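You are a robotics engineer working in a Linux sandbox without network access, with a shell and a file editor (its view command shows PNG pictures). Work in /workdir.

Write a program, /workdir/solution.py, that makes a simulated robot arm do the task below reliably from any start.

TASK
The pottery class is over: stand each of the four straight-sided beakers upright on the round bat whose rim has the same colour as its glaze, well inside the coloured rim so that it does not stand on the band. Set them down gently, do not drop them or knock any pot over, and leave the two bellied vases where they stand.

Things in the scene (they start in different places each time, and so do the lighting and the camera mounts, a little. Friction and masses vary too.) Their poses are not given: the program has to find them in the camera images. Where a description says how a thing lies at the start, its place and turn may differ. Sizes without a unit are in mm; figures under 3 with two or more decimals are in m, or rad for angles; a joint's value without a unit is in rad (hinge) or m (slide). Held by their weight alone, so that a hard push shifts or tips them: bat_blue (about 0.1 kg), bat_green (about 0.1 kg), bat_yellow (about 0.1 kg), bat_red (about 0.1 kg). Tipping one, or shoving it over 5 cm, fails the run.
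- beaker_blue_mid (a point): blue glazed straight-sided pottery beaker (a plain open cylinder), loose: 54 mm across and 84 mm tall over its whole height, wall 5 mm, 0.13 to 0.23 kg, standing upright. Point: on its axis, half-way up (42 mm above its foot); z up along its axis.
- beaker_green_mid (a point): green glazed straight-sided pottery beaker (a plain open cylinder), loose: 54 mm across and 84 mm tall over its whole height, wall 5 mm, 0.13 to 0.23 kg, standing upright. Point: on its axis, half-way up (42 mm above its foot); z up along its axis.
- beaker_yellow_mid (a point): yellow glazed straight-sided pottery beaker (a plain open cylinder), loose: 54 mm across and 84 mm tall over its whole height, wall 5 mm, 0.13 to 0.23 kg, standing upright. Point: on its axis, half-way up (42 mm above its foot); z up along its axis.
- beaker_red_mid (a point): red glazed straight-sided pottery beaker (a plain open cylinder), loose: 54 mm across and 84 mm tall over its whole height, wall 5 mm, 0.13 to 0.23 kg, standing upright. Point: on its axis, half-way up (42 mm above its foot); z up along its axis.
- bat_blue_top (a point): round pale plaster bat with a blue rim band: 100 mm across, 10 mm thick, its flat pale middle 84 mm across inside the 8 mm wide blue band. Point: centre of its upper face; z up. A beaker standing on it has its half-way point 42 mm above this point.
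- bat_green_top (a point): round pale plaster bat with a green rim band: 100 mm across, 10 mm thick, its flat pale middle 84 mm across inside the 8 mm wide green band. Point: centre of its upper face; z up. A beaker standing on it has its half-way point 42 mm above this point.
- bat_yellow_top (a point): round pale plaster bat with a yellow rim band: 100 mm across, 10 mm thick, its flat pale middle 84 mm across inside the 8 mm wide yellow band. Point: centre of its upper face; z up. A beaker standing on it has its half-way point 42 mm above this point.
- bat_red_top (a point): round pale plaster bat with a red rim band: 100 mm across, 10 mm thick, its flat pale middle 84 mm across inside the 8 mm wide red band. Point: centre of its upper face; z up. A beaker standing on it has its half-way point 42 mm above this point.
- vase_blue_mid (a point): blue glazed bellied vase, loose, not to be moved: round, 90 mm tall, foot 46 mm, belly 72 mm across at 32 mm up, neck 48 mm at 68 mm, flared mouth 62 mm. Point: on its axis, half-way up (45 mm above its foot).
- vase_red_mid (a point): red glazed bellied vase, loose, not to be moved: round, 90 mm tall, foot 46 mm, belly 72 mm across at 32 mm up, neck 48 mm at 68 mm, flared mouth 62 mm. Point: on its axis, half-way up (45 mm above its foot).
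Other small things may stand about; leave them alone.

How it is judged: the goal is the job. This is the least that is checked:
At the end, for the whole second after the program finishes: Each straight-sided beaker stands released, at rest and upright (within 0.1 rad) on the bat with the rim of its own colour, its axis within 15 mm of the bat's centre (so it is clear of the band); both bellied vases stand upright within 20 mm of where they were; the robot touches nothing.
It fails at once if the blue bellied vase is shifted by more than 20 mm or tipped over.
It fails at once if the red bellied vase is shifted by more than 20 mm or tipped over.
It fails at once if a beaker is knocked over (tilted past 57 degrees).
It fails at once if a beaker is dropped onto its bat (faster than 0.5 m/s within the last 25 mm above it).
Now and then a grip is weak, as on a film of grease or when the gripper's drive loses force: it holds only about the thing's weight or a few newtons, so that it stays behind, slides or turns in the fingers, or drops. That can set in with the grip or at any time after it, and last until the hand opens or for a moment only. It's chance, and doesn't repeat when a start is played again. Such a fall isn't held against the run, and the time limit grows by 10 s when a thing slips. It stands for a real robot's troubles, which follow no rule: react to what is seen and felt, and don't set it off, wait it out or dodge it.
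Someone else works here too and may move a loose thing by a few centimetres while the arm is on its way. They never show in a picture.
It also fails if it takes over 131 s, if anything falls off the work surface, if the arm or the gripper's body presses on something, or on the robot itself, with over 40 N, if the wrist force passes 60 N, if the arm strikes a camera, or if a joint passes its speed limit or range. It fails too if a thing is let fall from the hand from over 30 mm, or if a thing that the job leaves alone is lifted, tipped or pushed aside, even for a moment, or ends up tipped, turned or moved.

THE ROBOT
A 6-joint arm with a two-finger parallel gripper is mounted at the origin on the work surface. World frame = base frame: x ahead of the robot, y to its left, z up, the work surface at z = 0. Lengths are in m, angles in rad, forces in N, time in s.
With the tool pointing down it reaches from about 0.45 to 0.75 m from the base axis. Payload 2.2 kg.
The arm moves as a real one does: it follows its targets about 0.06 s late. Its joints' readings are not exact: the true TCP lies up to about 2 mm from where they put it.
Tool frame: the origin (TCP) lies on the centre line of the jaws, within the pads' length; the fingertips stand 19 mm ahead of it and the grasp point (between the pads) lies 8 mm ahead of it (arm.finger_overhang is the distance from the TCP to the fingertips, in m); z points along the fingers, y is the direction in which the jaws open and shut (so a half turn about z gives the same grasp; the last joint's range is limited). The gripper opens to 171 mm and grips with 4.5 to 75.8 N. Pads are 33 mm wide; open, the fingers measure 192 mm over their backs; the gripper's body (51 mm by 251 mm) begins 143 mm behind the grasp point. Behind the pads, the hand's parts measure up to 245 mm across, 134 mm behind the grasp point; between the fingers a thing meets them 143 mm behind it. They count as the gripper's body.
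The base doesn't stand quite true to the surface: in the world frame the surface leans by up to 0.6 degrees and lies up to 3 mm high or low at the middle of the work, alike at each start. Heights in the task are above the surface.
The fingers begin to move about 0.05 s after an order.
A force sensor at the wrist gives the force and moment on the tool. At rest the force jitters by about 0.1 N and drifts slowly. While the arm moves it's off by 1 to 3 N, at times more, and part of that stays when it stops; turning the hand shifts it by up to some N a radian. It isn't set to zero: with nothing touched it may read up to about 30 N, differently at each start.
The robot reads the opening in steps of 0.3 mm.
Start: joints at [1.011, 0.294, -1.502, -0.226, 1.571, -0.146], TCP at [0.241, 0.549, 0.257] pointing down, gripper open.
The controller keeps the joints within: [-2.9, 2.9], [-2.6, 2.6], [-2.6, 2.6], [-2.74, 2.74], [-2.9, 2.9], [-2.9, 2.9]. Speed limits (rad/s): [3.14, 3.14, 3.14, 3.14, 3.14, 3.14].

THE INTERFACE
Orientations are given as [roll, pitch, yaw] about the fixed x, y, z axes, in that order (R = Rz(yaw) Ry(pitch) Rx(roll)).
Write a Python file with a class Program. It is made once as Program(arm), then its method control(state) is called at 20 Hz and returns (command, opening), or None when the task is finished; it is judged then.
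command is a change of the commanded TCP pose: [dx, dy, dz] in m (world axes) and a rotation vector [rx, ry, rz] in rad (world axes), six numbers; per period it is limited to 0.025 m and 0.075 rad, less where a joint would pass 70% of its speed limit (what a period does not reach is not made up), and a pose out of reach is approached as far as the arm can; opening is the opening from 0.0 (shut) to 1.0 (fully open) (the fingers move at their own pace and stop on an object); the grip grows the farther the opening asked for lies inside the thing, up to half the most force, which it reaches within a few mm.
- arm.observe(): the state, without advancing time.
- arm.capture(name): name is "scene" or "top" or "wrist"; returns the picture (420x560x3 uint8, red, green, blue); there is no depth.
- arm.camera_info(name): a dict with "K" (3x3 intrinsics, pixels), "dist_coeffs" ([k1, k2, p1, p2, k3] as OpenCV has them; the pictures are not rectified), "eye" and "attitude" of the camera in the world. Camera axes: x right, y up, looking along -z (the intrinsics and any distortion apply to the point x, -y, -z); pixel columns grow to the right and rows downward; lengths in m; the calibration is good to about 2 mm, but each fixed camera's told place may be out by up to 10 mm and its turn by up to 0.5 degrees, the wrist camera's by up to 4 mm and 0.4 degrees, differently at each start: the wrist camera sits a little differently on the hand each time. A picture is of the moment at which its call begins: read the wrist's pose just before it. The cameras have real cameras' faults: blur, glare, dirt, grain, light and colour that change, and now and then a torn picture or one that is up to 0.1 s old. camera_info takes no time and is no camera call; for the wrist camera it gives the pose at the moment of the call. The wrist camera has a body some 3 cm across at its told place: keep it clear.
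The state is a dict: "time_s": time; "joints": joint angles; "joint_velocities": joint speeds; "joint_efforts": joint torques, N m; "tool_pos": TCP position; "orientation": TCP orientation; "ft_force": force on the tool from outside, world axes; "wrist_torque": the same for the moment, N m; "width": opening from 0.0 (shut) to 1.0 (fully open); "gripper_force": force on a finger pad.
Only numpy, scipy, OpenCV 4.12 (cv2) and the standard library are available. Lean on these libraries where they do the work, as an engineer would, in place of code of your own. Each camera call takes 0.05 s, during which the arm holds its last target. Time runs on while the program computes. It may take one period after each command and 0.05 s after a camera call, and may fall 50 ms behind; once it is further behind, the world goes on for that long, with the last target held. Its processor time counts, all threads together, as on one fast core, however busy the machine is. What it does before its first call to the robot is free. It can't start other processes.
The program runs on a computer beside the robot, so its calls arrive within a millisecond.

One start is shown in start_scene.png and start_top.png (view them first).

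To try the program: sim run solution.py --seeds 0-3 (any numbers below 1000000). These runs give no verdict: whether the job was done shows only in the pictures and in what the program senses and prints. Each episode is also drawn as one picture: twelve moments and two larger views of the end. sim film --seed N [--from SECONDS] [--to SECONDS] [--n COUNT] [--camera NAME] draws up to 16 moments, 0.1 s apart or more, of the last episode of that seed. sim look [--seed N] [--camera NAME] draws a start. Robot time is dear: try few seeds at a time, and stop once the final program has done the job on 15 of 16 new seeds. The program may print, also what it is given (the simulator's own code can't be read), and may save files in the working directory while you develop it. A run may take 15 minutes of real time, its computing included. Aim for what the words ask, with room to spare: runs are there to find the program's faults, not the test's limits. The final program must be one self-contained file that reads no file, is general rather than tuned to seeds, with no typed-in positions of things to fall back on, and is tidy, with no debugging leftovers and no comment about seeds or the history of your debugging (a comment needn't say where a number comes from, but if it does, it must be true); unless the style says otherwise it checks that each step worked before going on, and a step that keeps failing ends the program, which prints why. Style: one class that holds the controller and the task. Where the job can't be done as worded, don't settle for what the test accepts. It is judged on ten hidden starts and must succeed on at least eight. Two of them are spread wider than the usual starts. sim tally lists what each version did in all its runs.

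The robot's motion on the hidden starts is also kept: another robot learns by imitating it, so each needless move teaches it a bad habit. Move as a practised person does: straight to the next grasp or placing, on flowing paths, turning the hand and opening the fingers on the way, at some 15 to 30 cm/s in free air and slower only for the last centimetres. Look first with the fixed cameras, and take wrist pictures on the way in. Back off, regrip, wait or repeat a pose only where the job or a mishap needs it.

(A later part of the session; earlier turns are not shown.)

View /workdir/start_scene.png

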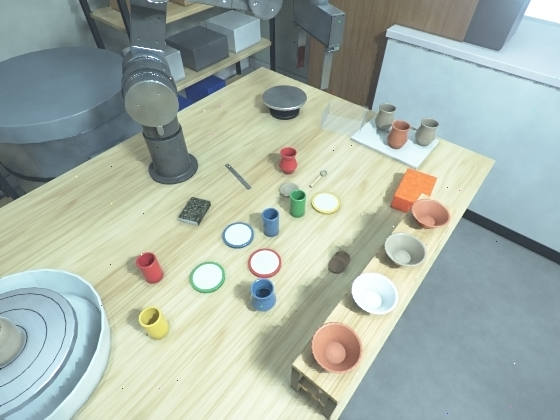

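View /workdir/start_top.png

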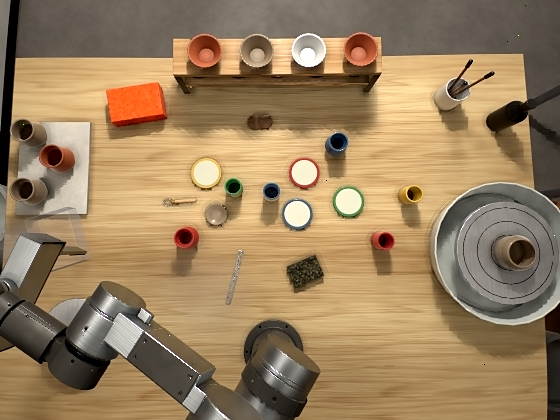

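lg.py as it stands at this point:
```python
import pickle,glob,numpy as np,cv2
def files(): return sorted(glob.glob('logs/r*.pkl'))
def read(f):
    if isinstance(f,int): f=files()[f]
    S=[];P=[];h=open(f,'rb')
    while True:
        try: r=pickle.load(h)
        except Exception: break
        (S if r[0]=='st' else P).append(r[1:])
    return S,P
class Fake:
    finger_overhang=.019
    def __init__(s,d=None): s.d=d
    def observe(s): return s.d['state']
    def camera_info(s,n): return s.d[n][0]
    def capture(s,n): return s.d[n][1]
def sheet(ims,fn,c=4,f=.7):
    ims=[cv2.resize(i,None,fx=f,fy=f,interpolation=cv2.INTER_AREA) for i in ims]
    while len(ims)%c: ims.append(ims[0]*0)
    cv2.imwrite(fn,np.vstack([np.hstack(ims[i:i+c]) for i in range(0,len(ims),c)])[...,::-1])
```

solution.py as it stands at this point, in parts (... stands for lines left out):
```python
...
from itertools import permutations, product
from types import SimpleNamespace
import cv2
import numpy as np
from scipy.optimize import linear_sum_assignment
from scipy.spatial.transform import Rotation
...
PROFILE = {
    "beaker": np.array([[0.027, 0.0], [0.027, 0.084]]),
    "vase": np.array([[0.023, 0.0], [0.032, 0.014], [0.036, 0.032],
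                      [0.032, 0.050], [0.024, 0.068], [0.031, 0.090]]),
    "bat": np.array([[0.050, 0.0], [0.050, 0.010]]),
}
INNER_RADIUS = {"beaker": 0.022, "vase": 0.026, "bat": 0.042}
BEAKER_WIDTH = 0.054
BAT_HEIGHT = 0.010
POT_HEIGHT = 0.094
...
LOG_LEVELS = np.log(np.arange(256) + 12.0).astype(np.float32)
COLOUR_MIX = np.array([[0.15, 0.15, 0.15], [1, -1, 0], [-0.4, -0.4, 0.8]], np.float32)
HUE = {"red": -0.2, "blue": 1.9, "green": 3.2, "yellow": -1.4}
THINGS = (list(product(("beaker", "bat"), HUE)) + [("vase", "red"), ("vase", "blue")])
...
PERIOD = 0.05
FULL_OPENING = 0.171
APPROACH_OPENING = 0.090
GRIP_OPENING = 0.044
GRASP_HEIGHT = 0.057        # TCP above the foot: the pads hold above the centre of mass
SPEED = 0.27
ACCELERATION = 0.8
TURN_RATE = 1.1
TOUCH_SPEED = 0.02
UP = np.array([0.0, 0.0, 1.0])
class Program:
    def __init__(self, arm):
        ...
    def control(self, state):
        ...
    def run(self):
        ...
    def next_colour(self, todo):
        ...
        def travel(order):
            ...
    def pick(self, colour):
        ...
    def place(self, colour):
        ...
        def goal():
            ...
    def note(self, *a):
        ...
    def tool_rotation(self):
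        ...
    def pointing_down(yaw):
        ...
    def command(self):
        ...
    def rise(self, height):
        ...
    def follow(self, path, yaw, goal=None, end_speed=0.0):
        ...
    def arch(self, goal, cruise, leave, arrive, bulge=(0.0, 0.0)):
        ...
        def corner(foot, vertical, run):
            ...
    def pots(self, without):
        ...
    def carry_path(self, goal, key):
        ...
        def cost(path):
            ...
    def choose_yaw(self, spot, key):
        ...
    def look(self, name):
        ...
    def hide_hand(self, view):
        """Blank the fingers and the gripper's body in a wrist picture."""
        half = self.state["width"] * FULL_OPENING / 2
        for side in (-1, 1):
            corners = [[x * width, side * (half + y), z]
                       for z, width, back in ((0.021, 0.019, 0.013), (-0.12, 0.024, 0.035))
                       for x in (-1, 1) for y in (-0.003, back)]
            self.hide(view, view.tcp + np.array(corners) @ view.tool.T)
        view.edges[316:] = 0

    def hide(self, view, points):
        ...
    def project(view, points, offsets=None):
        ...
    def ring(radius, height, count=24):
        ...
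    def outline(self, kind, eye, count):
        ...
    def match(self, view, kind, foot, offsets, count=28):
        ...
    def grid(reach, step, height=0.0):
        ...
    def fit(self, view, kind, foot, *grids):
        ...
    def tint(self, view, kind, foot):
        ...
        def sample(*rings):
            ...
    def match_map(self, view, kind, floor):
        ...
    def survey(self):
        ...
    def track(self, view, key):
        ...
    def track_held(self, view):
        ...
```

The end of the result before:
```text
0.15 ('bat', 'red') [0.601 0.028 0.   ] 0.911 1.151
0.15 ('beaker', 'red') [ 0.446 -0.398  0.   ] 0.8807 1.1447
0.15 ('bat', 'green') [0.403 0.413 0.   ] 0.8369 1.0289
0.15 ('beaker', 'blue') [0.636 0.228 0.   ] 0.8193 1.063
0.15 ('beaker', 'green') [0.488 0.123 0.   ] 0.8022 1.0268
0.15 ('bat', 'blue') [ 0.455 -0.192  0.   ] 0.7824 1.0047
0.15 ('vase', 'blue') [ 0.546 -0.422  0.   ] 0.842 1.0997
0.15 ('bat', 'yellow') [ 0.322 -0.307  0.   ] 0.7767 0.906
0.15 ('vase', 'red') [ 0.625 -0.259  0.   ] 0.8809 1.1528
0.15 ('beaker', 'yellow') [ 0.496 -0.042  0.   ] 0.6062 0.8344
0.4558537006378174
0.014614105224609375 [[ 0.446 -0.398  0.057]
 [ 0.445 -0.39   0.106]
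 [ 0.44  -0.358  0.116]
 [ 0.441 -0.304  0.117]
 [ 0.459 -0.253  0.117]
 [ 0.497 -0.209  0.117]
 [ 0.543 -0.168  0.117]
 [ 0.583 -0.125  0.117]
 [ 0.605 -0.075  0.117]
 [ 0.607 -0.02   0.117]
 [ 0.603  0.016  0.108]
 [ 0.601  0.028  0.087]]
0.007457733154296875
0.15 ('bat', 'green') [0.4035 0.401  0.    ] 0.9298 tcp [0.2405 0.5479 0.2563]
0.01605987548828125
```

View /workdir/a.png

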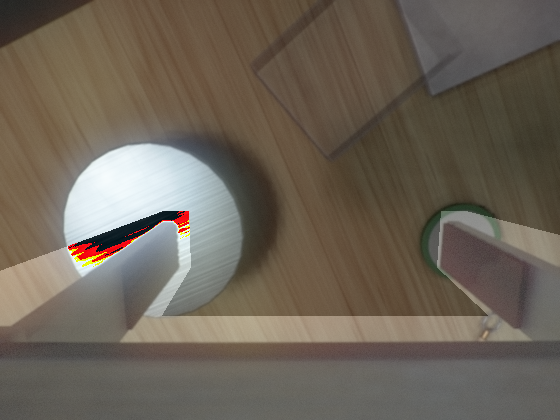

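```bash
cd /workdir; sed -i 's/(-0.12, 0.024, 0.035)/(-0.12, 0.019, 0.027)/' solution.py; cat solution.py logtail.py > dev.py; sim run dev.py --seeds 0
```

```text
seed 0: ran (26.06 s, 0.11 s of it while the program computed)
  peaks (forces smoothed over 0.04 s; joint_speed as a share of its limit): {'wrist_N': 9.61, 'joint_speed': 0.47}
  printed:
    LOG logs/r1799216028441054165.pkl
    0.05 ('bat', 'red') [ 0.607 -0.343  0.   ] 0.9101 1.1557
    0.05 ('bat', 'green') [ 0.552 -0.189  0.   ] 0.8751 1.091
    0.05 ('beaker', 'red') [ 0.337 -0.356  0.   ] 0.8703 1.1383
    0.05 ('beaker', 'blue') [0.596 0.236 0.   ] 0.7951 1.0337
    0.05 ('bat', 'blue') [0.677 0.117 0.   ] 0.772 0.9897
    0.05 ('vase', 'red') [0.699 0.273 0.   ] 0.8627 1.1365
    0.05 ('bat', 'yellow') [ 0.689 -0.203  0.   ] 0.7523 0.8831
    0.05 ('beaker', 'green') [0.358 0.357 0.   ] 0.725 0.9501
    0.05 ('beaker', 'yellow') [ 0.411 -0.094  0.   ] 0.6786 0.9096
    0.05 ('vase', 'blue') [0.494 0.323 0.   ] 0.7578 0.9943
    0.86 ('beaker', 'green') [ 0.36   0.338 -0.01 ] 0.921 tcp [0.3026 0.4498 0.2523]
    1.26 ('beaker', 'green') [0.359  0.3435 0.006 ] 0.8853 tcp [0.3459 0.3646 0.2153]
    1.51 ('beaker', 'green') [0.3585 0.3425 0.001 ] 0.8748 tcp [0.3578 0.3534 0.179 ]
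    1.71 ('beaker', 'green') [0.358  0.3425 0.    ] 0.8625 tcp [0.3642 0.3486 0.146 ]
    1.81 ('beaker', 'green') [ 0.3585  0.342  -0.001 ] 0.8604 tcp [0.3557 0.3411 0.1175]
    2.66 grip 7 0.0532 37.8823
    2.66 held [-0.0017  0.0006  0.0574] 0.8473 37.8823
    2.76 held [-0.0017  0.0006  0.0574] 0.8418 37.8595
    3.11 held [-0.0022  0.0009  0.0594] 0.8086 37.8561
    3.61 held [-0.0024  0.0004  0.0594] 0.8042 37.8552
    4.01 held [-0.0024  0.0004  0.0594] 0.7879 37.8552
    4.41 held [-0.0019  0.0002  0.0584] 0.8521 37.8554
    4.86 held [-0.0019  0.0002  0.0584] 0.8707 37.8555
    4.86 ('bat', 'green') [ 0.562 -0.137 -0.013] 0.0521 tcp [ 0.492  -0.0192  0.1189]
    5.16 held [-0.0019  0.0002  0.0584] 0.8658 37.855
    5.16 ('bat', 'green') [ 0.6055 -0.164  -0.007 ] 0.0922 tcp [ 0.5157 -0.0816  0.1191]
    5.41 held [-0.0019  0.0002  0.0584] 0.7736 37.8552
    5.41 ('bat', 'green') [ 0.559 -0.194  0.003] 0.1664 tcp [ 0.5335 -0.1325  0.1185]
    5.61 held [-0.0019  0.0002  0.0584] 0.8247 37.8553
    5.61 ('bat', 'green') [ 0.552 -0.196 -0.003] 0.537 tcp [ 0.5468 -0.1657  0.1143]
    5.81 held [-0.0021 -0.0003  0.0584] 0.8492 37.8544
    5.81 ('bat', 'green') [ 0.5535 -0.197   0.001 ] 0.9573 tcp [ 0.5536 -0.1876  0.0983]
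    6.51 touch 9 [ 0.5558 -0.1937  0.0691] 5.7245
    7.66 ('beaker', 'red') [ 0.382 -0.306 -0.009] 0.0921 tcp [ 0.4697 -0.2573  0.1579]
    8.01 ('beaker', 'red') [ 0.3385 -0.367  -0.012 ] 0.85 tcp [ 0.4049 -0.3056  0.158 ]
    8.26 ('beaker', 'red') [ 0.341 -0.363  0.   ] 0.8928 tcp [ 0.3647 -0.3489  0.1574]
    8.51 ('beaker', 'red') [ 0.341  -0.3625  0.002 ] 0.8963 tcp [ 0.3445 -0.363   0.138 ]
    8.66 ('beaker', 'red') [ 0.341  -0.3625  0.001 ] 0.8888 tcp [ 0.3446 -0.3631  0.1203]
    9.46 grip 7 0.0538 37.9101
    9.46 held [-0.0017  0.0001  0.0604] 0.8909 37.9101
    9.56 held [-0.0017  0.0001  0.0594] 0.8901 37.8986
    9.91 held [-0.002   0.0007  0.0604] 0.8933 37.8984
    10.41 held [-0.0016  0.0004  0.0584] 0.9051 37.8897
    10.41 ('bat', 'red') [ 0.6065 -0.3475  0.004 ] 0.9762 tcp [ 0.4285 -0.3529  0.1169]
    10.81 held [-0.0019  0.0008  0.0594] 0.8744 37.8901
    10.81 ('bat', 'red') [ 0.6065 -0.346   0.006 ] 0.9741 tcp [ 0.5008 -0.3525  0.1135]
    11.06 held [-0.0023  0.0007  0.0604] 0.7558 37.8928
    11.06 ('bat', 'red') [ 0.607 -0.345  0.008] 0.9555 tcp [ 0.5491 -0.3467  0.1151]
    11.26 held [-0.0018  0.0008  0.0604] 0.7512 37.8977
    11.26 ('bat', 'red') [ 0.607 -0.345  0.004] 0.945 tcp [ 0.5863 -0.3444  0.1114]
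    11.46 held [-0.0018  0.0008  0.0594] 0.7631 37.897
    11.46 ('bat', 'red') [ 0.6065 -0.3455  0.    ] 0.9423 tcp [ 0.606  -0.3428  0.0964]
    12.16 touch 9 [ 0.6101 -0.344   0.0717] 4.7574
    13.46 ('beaker', 'yellow') [ 0.4075 -0.0955 -0.005 ] 0.6453 tcp [ 0.5167 -0.2265  0.1597]
    13.81 ('beaker', 'yellow') [ 0.414  -0.0985 -0.012 ] 0.3014 tcp [ 0.4627 -0.1648  0.1601]
    14.06 ('beaker', 'yellow') [ 0.409 -0.098 -0.004] 0.7726 tcp [ 0.4303 -0.1235  0.1587]
    14.31 ('beaker', 'yellow') [ 0.41  -0.099 -0.003] 0.735 tcp [ 0.4147 -0.1005  0.1437]
    14.46 ('beaker', 'yellow') [ 0.4095 -0.0985 -0.002 ] 0.7265 tcp [ 0.4156 -0.0988  0.128 ]
    15.31 grip 7 0.0541 37.9108
    15.31 held [-0.0013  0.0005  0.0589] 0.774 37.9108
    15.41 held [-0.0013  0.0005  0.0589] 0.7776 37.8979
    16.06 held [-0.0024  0.0008  0.0619] 0.7083 37.8973
    16.46 held [-0.0019  0.0009  0.0619] 0.7437 37.8973
    16.46 ('bat', 'yellow') [ 0.6845 -0.2065  0.008 ] 0.8966 tcp [ 0.5514 -0.0852  0.1186]
    16.76 held [-0.0019  0.0009  0.0619] 0.7447 37.8972
    16.76 ('bat', 'yellow') [ 0.6845 -0.2075  0.009 ] 0.8982 tcp [ 0.6068 -0.1177  0.1183]
    17.01 held [-0.0014  0.001   0.0609] 0.696 37.8964
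    17.01 ('bat', 'yellow') [ 0.685 -0.209  0.006] 0.8874 tcp [ 0.6455 -0.155   0.117 ]
    17.21 held [-0.0015  0.0015  0.0609] 0.721 37.8974
    17.21 ('bat', 'yellow') [ 0.6845 -0.2095  0.002 ] 0.9066 tcp [ 0.6707 -0.1829  0.1117]
    17.41 held [-0.0015  0.0015  0.0609] 0.7481 37.8975
    17.41 ('bat', 'yellow') [ 0.6845 -0.209   0.002 ] 0.9099 tcp [ 0.6833 -0.2012  0.0959]
    18.11 touch 8 [ 0.6865 -0.2056  0.0722] 5.378
    19.91 ('beaker', 'blue') [ 0.5895  0.23   -0.004 ] 0.7907 tcp [0.6311 0.0734 0.1596]
    20.26 ('beaker', 'blue') [ 0.591  0.228 -0.004] 0.811 tcp [0.608  0.1451 0.1591]
    20.51 ('beaker', 'blue') [0.5925 0.2255 0.003 ] 0.7952 tcp [0.5997 0.1972 0.1575]
    20.76 ('beaker', 'blue') [0.5935 0.226  0.007 ] 0.7801 tcp [0.5963 0.2262 0.1387]
    20.91 ('beaker', 'blue') [0.5935 0.226  0.006 ] 0.7989 tcp [0.5954 0.2264 0.1196]
    21.71 grip 7 0.0532 37.9365
    21.71 held [-0.0025  0.0004  0.0553] 0.8009 37.9365
    21.81 held [-0.0025  0.0004  0.0563] 0.8063 37.8974
    22.01 held [-0.002   0.0005  0.0562] 0.7977 37.8971
    22.01 ('bat', 'blue') [0.6745 0.1075 0.002 ] 0.9213 tcp [0.5913 0.2267 0.0644]
    22.46 held [-0.0036  0.0007  0.0572] 0.7408 37.8979
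    22.46 ('bat', 'blue') [0.6745 0.1095 0.006 ] 0.9086 tcp [0.6141 0.1924 0.1229]
    22.66 held [-0.0027  0.0014  0.0572] 0.7212 37.8996
    22.66 ('bat', 'blue') [0.675 0.109 0.005] 0.9045 tcp [0.6369 0.1651 0.12  ]
    22.91 held [-0.0026  0.0009  0.0552] 0.7555 37.8949
    22.91 ('bat', 'blue') [0.6745 0.109  0.004 ] 0.9428 tcp [0.671  0.1231 0.1163]
    23.11 held [-0.0032  0.0013  0.0562] 0.7769 37.8972
    23.11 ('bat', 'blue') [0.6745 0.109  0.002 ] 0.951 tcp [0.6796 0.1152 0.097 ]
    23.76 touch 8 [0.6796 0.1128 0.0695] 7.0221
    Done.
seed 0 drawn, picture: /workdir/pics/film_13_0.png
1 run
```

View /workdir/pics/film_13_0.png

```bash
cd /workdir; python3 -c "
from lg import *
np.set_printoptions(precision=4,suppress=True,linewidth=200)
S,P=read(-1)
sheet([p[3] for p in P[2:18]]+[p[3] for p in P[-8:]],'a.png')
for s in S[:165]:
    st=s[0];print('%.2f'%st['time_s'],s[1],st['tool_pos']-s[1],'%.3f %.3f'%(s[2],st['orientation'][2]),st['ft_force'].round(1),'%.4f %.1f %.3f'%(st['width']*.171,st['gripper_force'],s[4]))
print(np.array([s[0]['orientation'] for s in S[::30]]))
"
```

View /workdir/a.png

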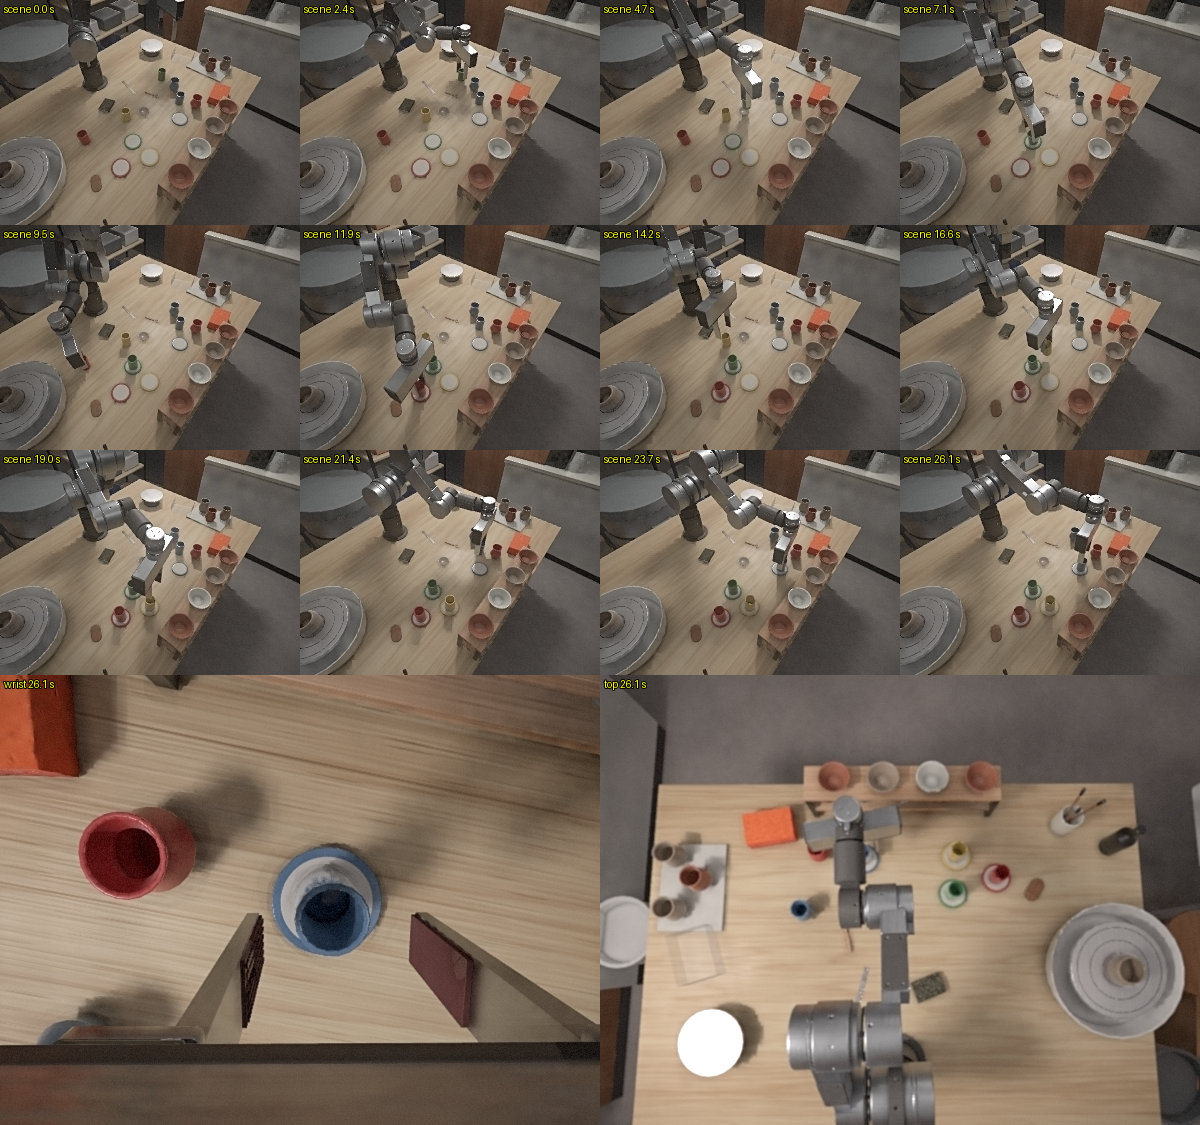

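```text
0.00 [0.2414 0.5464 0.2562] [-0.0009  0.0015  0.    ] 1.157 1.157 [  4.    7.5 -12.6] 0.1710 0.0 0.566
0.26 [0.2426 0.5444 0.2562] [-0.0021  0.0036  0.0001] 1.157 1.157 [  3.6   8.8 -13. ] 0.1710 0.0 0.000
0.31 [0.2452 0.5403 0.2562] [-0.0039  0.0071  0.0005] 1.157 1.158 [  3.    8.1 -12.2] 0.1684 0.0 0.000
0.36 [0.2489 0.5343 0.2562] [-0.0064  0.0111  0.0008] 1.157 1.159 [  2.5  10.1 -11.6] 0.1632 0.0 0.000
0.41 [0.2536 0.5266 0.2562] [-0.0088  0.0148  0.0007] 1.157 1.159 [  1.7   8.7 -12.2] 0.1574 0.0 0.000
0.46 [0.2593 0.5173 0.2562] [-0.0105  0.0181  0.0008] 1.157 1.159 [  3.3   8.9 -12.2] 0.1510 0.0 0.000
0.51 [0.2661 0.5063 0.256 ] [-0.0123  0.0213  0.0011] 1.157 1.159 [  2.6   9.5 -12.8] 0.1449 0.0 0.000
0.56 [0.2732 0.4948 0.2556] [-0.0136  0.0234  0.0016] 1.157 1.159 [  2.2  10.3 -14. ] 0.1386 0.0 0.000
0.61 [0.2802 0.4833 0.2548] [-0.0137  0.0239  0.0025] 1.157 1.158 [  2.    8.6 -12.4] 0.1322 0.0 0.000
0.66 [0.2873 0.4719 0.2535] [-0.0133  0.0236  0.0038] 1.157 1.157 [  3.3   8.3 -12.2] 0.1258 0.0 0.000
0.71 [0.2943 0.4605 0.2516] [-0.0131  0.0234  0.0055] 1.157 1.157 [  1.8   6.9 -11.5] 0.1195 0.0 0.000
0.76 [0.3012 0.4492 0.2492] [-0.0128  0.0233  0.007 ] 1.157 1.157 [  0.8   5.6 -10.5] 0.1131 0.0 0.001
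0.81 [0.3081 0.438  0.2459] [-0.0125  0.0231  0.0088] 1.157 1.157 [  2.1   7.1 -12.4] 0.1067 0.0 0.001
0.86 [0.3153 0.4224 0.2419] [-0.0127  0.0274  0.0105] 1.157 1.156 [  4.7   5.3 -12.4] 0.1004 0.0 0.027
0.96 [0.3224 0.4057 0.2372] [-0.0116  0.0291  0.0098] 1.157 1.154 [  2.7  11.7 -13.2] 0.0914 0.0 0.000
1.01 [0.3288 0.3911 0.2315] [-0.0147  0.036   0.0138] 1.157 1.163 [ -1.2  14.9 -11.7] 0.0905 0.0 0.000
1.06 [0.3344 0.3798 0.2253] [-0.0097  0.029   0.0157] 1.157 1.158 [  7.7   7.4 -10.6] 0.0903 0.0 0.000
1.11 [0.3395 0.3707 0.2183] [-0.0095  0.0219  0.0162] 1.157 1.157 [  3.9   6.  -13.4] 0.0900 0.0 0.000
1.16 [0.3439 0.3635 0.2102] [-0.0088  0.0171  0.0183] 1.157 1.156 [  4.1   6.2 -12.6] 0.0900 0.0 0.000
1.21 [0.3475 0.3579 0.2022] [-0.0064  0.0136  0.0202] 1.157 1.155 [  5.9   7.6 -12.3] 0.0900 0.0 0.000
1.26 [0.3505 0.3548 0.1933] [-0.0046  0.0098  0.022 ] 1.157 1.155 [  3.7   6.8 -11.8] 0.0900 0.0 0.032
1.36 [0.3529 0.3524 0.1831] [-0.0053  0.0035  0.0174] 1.157 1.154 [  1.5   6.8 -18.4] 0.0900 0.0 0.000
1.41 [0.355  0.3499 0.1727] [-0.0031  0.0082  0.0264] 1.157 1.158 [ 1.7 11.7 -8.7] 0.0900 0.0 0.000
1.46 [0.3568 0.3473 0.1613] [0.0008 0.0092 0.0307] 1.157 1.157 [ 6.8  7.2 -8.9] 0.0900 0.0 0.000
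1.51 [0.3577 0.345  0.149 ] [0.0001 0.0084 0.03  ] 1.157 1.157 [  4.6   8.9 -13.4] 0.0900 0.0 0.028
1.61 [0.3583 0.3435 0.1365] [-0.0035  0.0022  0.02  ] 1.157 1.156 [  1.    4.9 -19.4] 0.0900 0.0 0.000
1.66 [0.3585 0.3426 0.123 ] [0.0013 0.0065 0.0318] 1.157 1.159 [ 3.9 10.6 -5.5] 0.0900 0.0 0.000
1.71 [0.3583 0.3425 0.1095] [0.0059 0.0061 0.0365] 1.157 1.157 [ 7.9  7.6 -7.6] 0.0900 0.0 0.025
1.81 [0.3583 0.3422 0.0962] [-0.0026 -0.0012  0.0213] 1.157 1.156 [ -0.9   1.8 -22.9] 0.0900 0.0 0.025
1.91 [0.3584 0.3421 0.0847] [0.0015 0.0014 0.0243] 1.157 1.156 [  3.5   1.2 -15.2] 0.0900 0.0 0.000
1.96 [0.3585 0.342  0.0752] [0.0043 0.0056 0.0293] 1.157 1.159 [ 5.  10.5 -6.9] 0.0900 0.0 0.000
2.01 [0.3585 0.342  0.0677] [0.0056 0.0049 0.0255] 1.157 1.157 [ 7.3  6.5 -9.7] 0.0900 0.0 0.000
2.06 [0.3585 0.342  0.0622] [0.0022 0.0026 0.0165] 1.157 1.157 [  3.9   7.1 -15.5] 0.0900 0.0 0.000
2.11 [0.3585 0.342  0.0592] [-0.0001  0.0014  0.0091] 1.157 1.157 [  2.6   8.1 -15.4] 0.0900 0.0 0.000
2.16 [0.3585 0.342  0.0575] [0.0002 0.001  0.0048] 1.157 1.157 [  3.6   7.3 -15.1] 0.0900 0.0 0.000
2.21 [0.3585 0.342  0.057 ] [0.0003 0.0015 0.0023] 1.157 1.157 [  2.3   7.9 -14. ] 0.0900 0.0 0.000
2.26 [0.3585 0.342  0.057 ] [0.0011 0.0019 0.0015] 1.157 1.157 [  3.9   8.  -13. ] 0.0900 0.0 0.000
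2.31 [0.3585 0.342  0.057 ] [0.0017 0.0022 0.002 ] 1.157 1.157 [  3.8   7.9 -12.3] 0.0900 0.0 0.000
2.36 [0.3585 0.342  0.057 ] [0.002  0.0027 0.0026] 1.157 1.157 [  3.6   8.4 -12.7] 0.0874 0.0 0.000
2.41 [0.3585 0.342  0.057 ] [0.0021 0.0025 0.0029] 1.157 1.157 [  4.2   7.3 -13. ] 0.0822 0.0 0.000
2.46 [0.3585 0.342  0.057 ] [0.0018 0.0025 0.0029] 1.157 1.157 [  3.9   7.7 -12.9] 0.0764 0.0 0.000
2.51 [0.3585 0.342  0.057 ] [0.0016 0.0023 0.0026] 1.157 1.157 [  3.4   7.4 -13.3] 0.0700 0.0 0.000
2.56 [0.3585 0.342  0.057 ] [0.0014 0.002  0.0024] 1.157 1.157 [  4.    7.3 -12.7] 0.0639 0.0 0.000
2.61 [0.3585 0.342  0.057 ] [0.0013 0.0021 0.0024] 1.157 1.157 [  4.    7.7 -12.9] 0.0576 0.0 0.000
2.66 [0.3585 0.342  0.0587] [0.0013 0.002  0.0007] 1.157 1.157 [  4.1   7.4 -12.7] 0.0532 37.9 0.042
2.76 [0.3585 0.342  0.0611] [ 0.0013  0.002  -0.0017] 1.157 1.157 [  4.5   8.4 -12.7] 0.0532 37.9 0.026
2.86 [0.3585 0.342  0.066 ] [ 0.0001  0.0012 -0.0064] 1.157 1.157 [  3.8   8.3 -14.4] 0.0532 37.9 0.000
2.91 [0.3585 0.342  0.073 ] [-0.0009  0.     -0.0127] 1.157 1.157 [  4.9   6.5 -16. ] 0.0532 37.9 0.000
2.96 [0.3585 0.342  0.082 ] [-0.0023 -0.0009 -0.0187] 1.157 1.157 [  3.2   7.5 -16.6] 0.0532 37.9 0.000
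3.01 [0.3587 0.3416 0.0917] [-0.0028 -0.0006 -0.0217] 1.157 1.157 [  1.7   5.8 -16.1] 0.0532 37.9 0.000
3.06 [0.3595 0.3394 0.0993] [-0.003   0.0019 -0.0198] 1.157 1.157 [  4.3   7.6 -14. ] 0.0532 37.9 0.000
3.11 [0.3611 0.3353 0.1063] [-0.0035  0.0066 -0.0157] 1.157 1.158 [  4.5  10.1 -14.3] 0.0532 37.9 0.026
3.21 [0.3635 0.3289 0.1119] [-0.0001  0.0138 -0.0047] 1.157 1.158 [ 6.3 12.3 -8.4] 0.0532 37.9 0.000
3.26 [0.3668 0.32   0.1161] [-0.006  0.017 -0.009] 1.157 1.159 [  2.8   8.8 -16.9] 0.0532 37.9 0.000
3.31 [0.3711 0.3086 0.1184] [-0.0097  0.021  -0.0081] 1.157 1.160 [  2.8   7.6 -17.7] 0.0532 37.9 0.000
3.36 [0.3758 0.296  0.1191] [-0.0092  0.0261 -0.0021] 1.157 1.161 [  2.9   7.9 -13.3] 0.0532 37.9 0.000
3.41 [0.3805 0.2833 0.1191] [-0.0077  0.0283  0.0026] 1.157 1.160 [  2.9   8.5 -10.6] 0.0532 37.9 0.000
3.46 [0.3852 0.2707 0.119 ] [-0.0075  0.0281  0.0038] 1.157 1.159 [  4.7   8.5 -11.7] 0.0532 37.9 0.000
3.51 [0.39  0.258 0.119] [-0.0086  0.027   0.0025] 1.157 1.158 [  5.1   8.1 -15.5] 0.0532 37.9 0.000
3.56 [0.3948 0.2454 0.119 ] [-0.0098  0.0261  0.001 ] 1.157 1.158 [  4.6   5.1 -16. ] 0.0532 37.9 0.000
3.61 [0.3997 0.2328 0.119 ] [-0.0102  0.0259  0.0005] 1.157 1.158 [  3.4   8.4 -17.3] 0.0532 37.9 0.038
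3.71 [0.4047 0.2201 0.119 ] [-0.0085  0.0225  0.0009] 1.157 1.154 [  3.3   9.4 -14.5] 0.0532 37.9 0.000
3.76 [0.4096 0.2075 0.119 ] [-0.011   0.0296  0.0012] 1.157 1.162 [  1.3  14.5 -12.3] 0.0532 37.9 0.000
3.81 [0.4143 0.1949 0.119 ] [-0.0093  0.0264  0.001 ] 1.157 1.158 [  7.    4.1 -15.1] 0.0532 37.9 0.000
3.86 [0.4191 0.1822 0.119 ] [-0.0097  0.027   0.0009] 1.157 1.159 [  3.6   9.2 -14.5] 0.0532 37.9 0.000
3.91 [0.4238 0.1696 0.119 ] [-0.0095  0.0267  0.0009] 1.157 1.158 [  5.3   7.5 -15.2] 0.0532 37.9 0.000
3.96 [0.4284 0.1569 0.119 ] [-0.0094  0.0266  0.0009] 1.157 1.158 [  3.4   9.  -14.7] 0.0532 37.9 0.000
4.01 [0.433  0.1442 0.119 ] [-0.0092  0.0267  0.001 ] 1.157 1.158 [  3.7   9.2 -14.3] 0.0532 37.9 0.024
4.11 [0.4376 0.1315 0.119 ] [-0.0078  0.023   0.0012] 1.157 1.154 [  4.3   9.5 -13.5] 0.0532 37.9 0.000
4.16 [0.4422 0.1188 0.119 ] [-0.0103  0.0304  0.001 ] 1.157 1.162 [  1.3  12.3 -15.2] 0.0532 37.9 0.000
4.21 [0.4467 0.1061 0.119 ] [-0.0094  0.0269  0.001 ] 1.157 1.158 [  6.5   3.  -13.5] 0.0532 37.9 0.000
4.26 [0.4512 0.0934 0.119 ] [-0.0093  0.0278  0.0014] 1.157 1.159 [  3.9   8.2 -12.6] 0.0532 37.9 0.000
4.31 [0.4557 0.0806 0.119 ] [-0.0091  0.0274  0.0015] 1.157 1.158 [  4.    7.3 -14.6] 0.0532 37.9 0.000
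4.36 [0.4602 0.0679 0.119 ] [-0.009   0.0273  0.0015] 1.157 1.158 [  3.6   7.7 -15.3] 0.0532 37.9 0.000
4.41 [0.4647 0.055  0.1186] [-0.0091  0.0276  0.0018] 1.157 1.158 [  2.3   9.6 -13.7] 0.0532 37.9 0.029
4.51 [0.4693 0.0421 0.1182] [-0.0075  0.0235  0.0022] 1.157 1.154 [  3.4   8.1 -13.9] 0.0532 37.9 0.000
4.56 [0.4738 0.0293 0.118 ] [-0.0096  0.0316  0.0018] 1.157 1.163 [  3.   19.1 -15.6] 0.0532 37.9 0.000
4.61 [0.4784 0.0165 0.118 ] [-0.0096  0.0278  0.0014] 1.157 1.159 [  4.5   4.2 -14.4] 0.0532 37.9 0.000
4.66 [0.4829 0.0038 0.118 ] [-0.0092  0.0282  0.0014] 1.157 1.159 [  4.9   8.  -14.4] 0.0532 37.9 0.000
4.71 [ 0.4875 -0.0089  0.118 ] [-0.0092  0.0279  0.0012] 1.157 1.159 [  3.3   6.  -13.4] 0.0532 37.9 0.000
4.76 [ 0.4921 -0.0216  0.118 ] [-0.0093  0.0277  0.001 ] 1.157 1.158 [  3.2   6.3 -13.7] 0.0532 37.9 0.000
4.81 [ 0.4967 -0.0342  0.118 ] [-0.0093  0.0278  0.0009] 1.157 1.158 [  3.5   6.4 -14.6] 0.0532 37.9 0.000
4.86 [ 0.5013 -0.0469  0.118 ] [-0.0093  0.0277  0.0009] 1.157 1.158 [  4.8   6.2 -14.5] 0.0532 37.9 0.037
4.96 [ 0.506  -0.0596  0.118 ] [-0.0078  0.0228  0.001 ] 1.157 1.154 [  2.1   5.4 -13.1] 0.0532 37.9 0.000
5.01 [ 0.5106 -0.0723  0.118 ] [-0.0098  0.0324  0.0002] 1.157 1.164 [  4.6  17.6 -14.7] 0.0532 37.9 0.000
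5.06 [ 0.5152 -0.085   0.118 ] [-0.0104  0.029   0.0002] 1.157 1.160 [  2.4   2.7 -16.2] 0.0532 37.9 0.001
5.11 [ 0.5198 -0.0977  0.118 ] [-0.0094  0.0284  0.0009] 1.157 1.159 [  2.5   7.2 -15.3] 0.0532 37.9 0.001
5.16 [ 0.5245 -0.1103  0.118 ] [-0.0088  0.0287  0.0011] 1.157 1.159 [  2.    6.9 -16.7] 0.0532 37.9 0.050
5.26 [ 0.5291 -0.123   0.118 ] [-0.0083  0.0228  0.0004] 1.157 1.154 [  1.2   3.8 -13.2] 0.0532 37.9 0.000
5.31 [ 0.5338 -0.1357  0.118 ] [-0.0096  0.0331 -0.0004] 1.157 1.164 [  5.   17.1 -16.4] 0.0532 37.9 0.000
5.36 [ 0.5384 -0.1484  0.1177] [-0.0105  0.0304 -0.0001] 1.157 1.161 [  2.1   6.1 -14.2] 0.0532 37.9 0.001
5.41 [ 0.5428 -0.1604  0.1161] [-0.0093  0.0279  0.0024] 1.157 1.159 [  2.6   7.6 -15.4] 0.0532 37.9 0.033
5.51 [ 0.5465 -0.1704  0.1131] [-0.007   0.0195  0.0049] 1.157 1.154 [ -0.6   2.9 -13. ] 0.0532 37.9 0.000
5.56 [ 0.5492 -0.1778  0.1087] [-0.0059  0.0248  0.0075] 1.157 1.163 [  5.6  16.8 -12.4] 0.0532 37.9 0.000
5.61 [ 0.5511 -0.1859  0.1029] [-0.0043  0.0202  0.0113] 1.157 1.160 [  3.8   6.2 -12.4] 0.0532 37.9 0.035
5.71 [ 0.5522 -0.1914  0.096 ] [-0.0039  0.0142  0.0099] 1.157 1.156 [  0.7   6.4 -15.2] 0.0532 37.9 0.000
5.76 [ 0.5526 -0.1939  0.0883] [-0.001   0.0152  0.0146] 1.157 1.163 [  6.1  12.6 -12.3] 0.0532 37.9 0.000
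5.81 [ 0.5534 -0.1948  0.0823] [0.0002 0.0072 0.016 ] 1.157 1.159 [  5.3   3.9 -10.7] 0.0532 37.9 0.031
5.91 [ 0.5541 -0.1952  0.0787] [-0.0046  0.0053  0.0041] 1.157 1.157 [  0.1   7.8 -19.4] 0.0532 37.9 0.000
5.96 [ 0.5545 -0.1953  0.0764] [-0.0022  0.0057  0.0046] 1.157 1.159 [  5.7  10.  -13.6] 0.0532 37.9 0.000
6.01 [ 0.5545 -0.1953  0.0754] [0.0005 0.003  0.0045] 1.157 1.158 [  5.    7.  -11.8] 0.0532 37.9 0.000
6.06 [ 0.5545 -0.1953  0.0744] [0.0004 0.0026 0.0025] 1.157 1.158 [  4.8   6.6 -14.7] 0.0532 37.9 0.000
6.11 [ 0.5545 -0.1953  0.0734] [-0.0002  0.0037  0.0013] 1.157 1.159 [  3.2   9.1 -16.1] 0.0532 37.9 0.000
6.16 [ 0.5545 -0.1953  0.0724] [0.0005 0.003  0.0024] 1.157 1.158 [  3.2   8.2 -14.4] 0.0532 37.9 0.000
6.21 [ 0.5545 -0.1953  0.0714] [0.0018 0.0019 0.0043] 1.157 1.158 [  3.9   6.5 -12.9] 0.0532 37.9 0.000
6.26 [ 0.5545 -0.1953  0.0704] [0.0023 0.0017 0.005 ] 1.157 1.158 [  3.7   7.3 -13.4] 0.0532 37.9 0.000
6.31 [ 0.5545 -0.1953  0.0694] [0.002  0.0018 0.0047] 1.157 1.158 [  3.2   7.3 -14.1] 0.0532 37.9 0.000
6.36 [ 0.5545 -0.1953  0.0684] [0.0015 0.0017 0.0042] 1.157 1.158 [  3.8   7.4 -14.2] 0.0532 37.9 0.000
6.41 [ 0.5545 -0.1953  0.0674] [0.0011 0.0017 0.0037] 1.157 1.158 [  3.7   7.6 -14.3] 0.0532 37.9 0.000
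6.46 [ 0.5545 -0.1953  0.0664] [0.001  0.0017 0.0035] 1.157 1.157 [  3.7   7.6 -14.4] 0.0532 37.9 0.000
6.51 [ 0.5545 -0.1953  0.0691] [0.0013 0.0016 0.    ] 1.157 1.157 [ 0.5  9.4 -6.1] 0.0532 37.9 0.000
6.56 [ 0.5545 -0.1953  0.0691] [0.0019 0.0011 0.    ] 1.157 1.157 [ 2.3  8.6 -3.5] 0.0532 37.9 0.000
6.61 [ 0.5545 -0.1953  0.0691] [0.0008 0.0014 0.0002] 1.157 1.157 [  3.    7.2 -13.2] 0.0561 0.0 0.000
6.66 [ 0.5545 -0.1953  0.0691] [0.0004 0.0018 0.0005] 1.157 1.157 [  4.3   8.1 -12.9] 0.0610 0.0 0.000
6.71 [ 0.5545 -0.1953  0.0709] [ 0.0009  0.0015 -0.0005] 1.157 1.157 [  4.5   7.8 -11.7] 0.0671 0.0 0.000
6.76 [ 0.5545 -0.1953  0.0732] [ 0.0006  0.0015 -0.0031] 1.157 1.157 [  4.1   7.3 -12.4] 0.0732 0.0 0.000
6.81 [ 0.5545 -0.1953  0.0781] [-0.0006  0.002  -0.0079] 1.157 1.157 [  3.5   7.2 -14.4] 0.0796 0.0 0.000
6.86 [ 0.5545 -0.1953  0.0851] [-0.001   0.0024 -0.0129] 1.157 1.157 [  4.4   7.6 -13.3] 0.0856 0.0 0.000
6.91 [ 0.5545 -0.1953  0.0941] [-0.0013  0.0024 -0.0176] 1.157 1.157 [  2.7   8.2 -13.7] 0.0885 0.0 0.000
6.96 [ 0.5545 -0.1953  0.1051] [-0.0013  0.0024 -0.0216] 1.157 1.157 [  3.1   7.2 -13.7] 0.0894 0.0 0.001
7.01 [ 0.5545 -0.1953  0.1169] [-0.001   0.0023 -0.0239] 1.157 1.157 [  3.7   7.3 -13. ] 0.0897 0.0 0.001
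7.06 [ 0.554  -0.1957  0.1267] [-0.0003  0.0026 -0.0225] 1.157 1.157 [  3.1   7.3 -12.8] 0.0900 0.0 0.000
7.11 [ 0.5517 -0.1974  0.1346] [ 0.0027  0.0039 -0.0175] 1.157 1.157 [  3.3   9.  -11.8] 0.0900 0.0 0.000
7.16 [ 0.5477 -0.2004  0.1412] [ 0.008   0.0059 -0.0113] 1.157 1.158 [ 6.  10.7 -7.8] 0.0900 0.0 0.001
7.21 [ 0.5417 -0.2048  0.1467] [ 0.0132  0.0085 -0.0069] 1.157 1.159 [ 5.3  8.9 -9.6] 0.0900 0.0 0.000
7.26 [ 0.5334 -0.2109  0.1509] [ 0.0173  0.0117 -0.0047] 1.157 1.160 [  4.8   9.7 -12.3] 0.0900 0.0 0.001
7.31 [ 0.5233 -0.2184  0.1536] [ 0.0212  0.015  -0.0026] 1.157 1.160 [  5.7   9.3 -12.1] 0.0900 0.0 0.000
7.36 [ 0.5124 -0.2264  0.1548] [0.0239 0.0169 0.0003] 1.157 1.160 [  6.    8.8 -10.7] 0.0900 0.0 0.001
7.41 [ 0.5016 -0.2344  0.155 ] [0.0246 0.0172 0.003 ] 1.157 1.160 [  3.8   9.6 -10.7] 0.0900 0.0 0.001
7.46 [ 0.4907 -0.2424  0.155 ] [0.0241 0.017  0.0042] 1.157 1.159 [  3.5   9.6 -11.2] 0.0900 0.0 0.000
7.51 [ 0.4799 -0.2504  0.155 ] [0.0234 0.017  0.004 ] 1.157 1.158 [  3.2   8.3 -12.8] 0.0900 0.0 0.000
7.56 [ 0.469  -0.2585  0.155 ] [0.0228 0.0172 0.0034] 1.157 1.158 [  4.5   8.6 -13.3] 0.0900 0.0 0.000
7.61 [ 0.4581 -0.2665  0.155 ] [0.0225 0.0172 0.0029] 1.157 1.157 [  3.4   7.7 -14.1] 0.0900 0.0 0.000
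7.66 [ 0.4473 -0.2745  0.155 ] [0.0225 0.0172 0.0029] 1.157 1.157 [  2.8   7.1 -13. ] 0.0900 0.0 0.025
7.76 [ 0.4364 -0.2825  0.155 ] [0.0195 0.0144 0.0033] 1.157 1.153 [  6.4   8.1 -12. ] 0.0900 0.0 0.001
7.81 [ 0.4256 -0.2905  0.155 ] [0.0252 0.0194 0.0035] 1.157 1.162 [  9.5  15.2 -12.8] 0.0900 0.0 0.000
7.86 [ 0.4147 -0.2985  0.155 ] [0.0235 0.0167 0.0031] 1.157 1.158 [  4.5   5.  -10.5] 0.0900 0.0 0.000
7.91 [ 0.4038 -0.3066  0.155 ] [0.0229 0.0175 0.0025] 1.157 1.158 [  3.5  11.1 -11.5] 0.0900 0.0 0.001
7.96 [ 0.393  -0.3146  0.155 ] [0.0229 0.0176 0.0027] 1.157 1.158 [  3.9   8.9 -13. ] 0.0900 0.0 0.000
8.01 [ 0.3827 -0.327   0.1549] [0.0222 0.0214 0.0031] 1.157 1.158 [  2.9   6.1 -13.2] 0.0900 0.0 0.034
8.11 [ 0.3724 -0.339   0.1542] [0.019  0.0228 0.0042] 1.157 1.155 [  5.8  10.2 -12.1] 0.0900 0.0 0.000
8.16 [ 0.3623 -0.349   0.1523] [0.0245 0.0267 0.0062] 1.157 1.164 [  7.7  14.5 -12.3] 0.0900 0.0 0.000
8.21 [ 0.3536 -0.3563  0.1491] [0.0205 0.0183 0.0092] 1.157 1.159 [ -1.4   5.3 -11.1] 0.0900 0.0 0.000
8.26 [ 0.3479 -0.3597  0.1447] [0.0168 0.0109 0.0127] 1.157 1.158 [  5.5   6.  -11.8] 0.0900 0.0 0.026
8.36 [ 0.3442 -0.3615  0.1392] [0.0079 0.004  0.0121] 1.157 1.152 [  2.2   5.4 -14.3] 0.0900 0.0 0.000
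8.41 [ 0.3419 -0.3626  0.1325] [0.0096 0.0041 0.0169] 1.157 1.159 [  7.   10.2 -10.1] 0.0900 0.0 0.000
8.46 [ 0.3411 -0.3629  0.1244] [ 0.0054 -0.0001  0.0206] 1.157 1.156 [  0.4   4.5 -10. ] 0.0900 0.0 0.000
8.51 [ 0.3411 -0.3626  0.1144] [ 0.0034 -0.0004  0.0236] 1.157 1.157 [  3.2  10.3 -11.9] 0.0900 0.0 0.022
8.61 [ 0.3411 -0.3625  0.1023] [-0.0004  0.0027  0.0204] 1.157 1.156 [ -0.3   8.9 -18.4] 0.0900 0.0 0.000
8.66 [ 0.341  -0.3624  0.0899] [ 0.0036 -0.0006  0.0305] 1.157 1.159 [ 6.2  5.4 -9. ] 0.0900 0.0 0.039
8.76 [ 0.341  -0.3625  0.0794] [-0.0002  0.003   0.0204] 1.157 1.157 [  0.6  12.  -19.8] 0.0900 0.0 0.001
8.81 [ 0.341  -0.3625  0.071 ] [0.0036 0.0006 0.0242] 1.157 1.159 [ 8.2  8.6 -9.3] 0.0900 0.0 0.000
8.86 [ 0.341  -0.3625  0.0645] [ 0.0035 -0.0021  0.0216] 1.157 1.157 [  2.    4.7 -12.1] 0.0900 0.0 0.000
8.91 [ 0.341  -0.3625  0.06  ] [0.0022 0.0008 0.0139] 1.157 1.158 [  3.8   6.9 -14.6] 0.0900 0.0 0.000
8.96 [ 0.341  -0.3625  0.0583] [0.0009 0.0028 0.0066] 1.157 1.158 [  3.3   7.2 -15.5] 0.0900 0.0 0.000
9.01 [ 0.341  -0.3625  0.057 ] [0.0005 0.0027 0.0028] 1.157 1.157 [  3.4   7.  -13.6] 0.0900 0.0 0.001
9.06 [ 0.341  -0.3625  0.057 ] [0.0009 0.0028 0.0008] 1.157 1.158 [  3.1   8.  -14.3] 0.0900 0.0 0.000
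9.11 [ 0.341  -0.3625  0.057 ] [0.0016 0.0016 0.0013] 1.157 1.158 [  3.4   7.1 -13. ] 0.0900 0.0 0.000
9.16 [ 0.341  -0.3625  0.057 ] [0.002  0.0007 0.0022] 1.157 1.158 [  4.1   7.5 -11.9] 0.0874 0.0 0.000
9.21 [ 0.341  -0.3625  0.057 ] [0.0021 0.0007 0.0026] 1.157 1.158 [  3.8   7.5 -12.6] 0.0822 0.0 0.000
9.26 [ 0.341  -0.3625  0.057 ] [0.0021 0.0006 0.0028] 1.157 1.158 [  3.8   7.5 -12.1] 0.0764 0.0 0.000
9.31 [ 0.341  -0.3625  0.057 ] [0.002  0.0007 0.0028] 1.157 1.158 [  3.9   7.3 -12.2] 0.0700 0.0 0.000
9.36 [ 0.341  -0.3625  0.057 ] [0.0016 0.0009 0.0025] 1.157 1.158 [  4.1   8.2 -12.7] 0.0639 0.0 0.000
9.41 [ 0.341  -0.3625  0.057 ] [0.0015 0.001  0.0024] 1.157 1.157 [  3.8   7.9 -12.5] 0.0576 0.0 0.000
9.46 [ 0.341  -0.3625  0.0587] [0.0014 0.0009 0.0006] 1.157 1.157 [  3.9   7.8 -12.3] 0.0538 37.9 0.041
[[-3.1407  0.0055  1.1569]
 [ 3.134  -0.0186  1.1587]
 [-3.1405 -0.0031  1.1576]
 [-3.1374 -0.0073  1.1606]
 [-3.1363 -0.006   1.1568]
 [-3.1378 -0.0079  1.1571]
 [-3.139  -0.0058  0.913 ]
 [ 3.1374 -0.0086  0.1968]
 [ 3.138  -0.0091  0.1969]
 [ 3.1415 -0.005   0.1971]
 [-3.1352  0.0004  0.2008]
 [ 3.1341 -0.0132  0.1942]
 [ 3.1353 -0.0106  0.1899]
 [ 3.1415  0.0011  0.1984]
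 [ 3.141  -0.0047  0.1973]]
```

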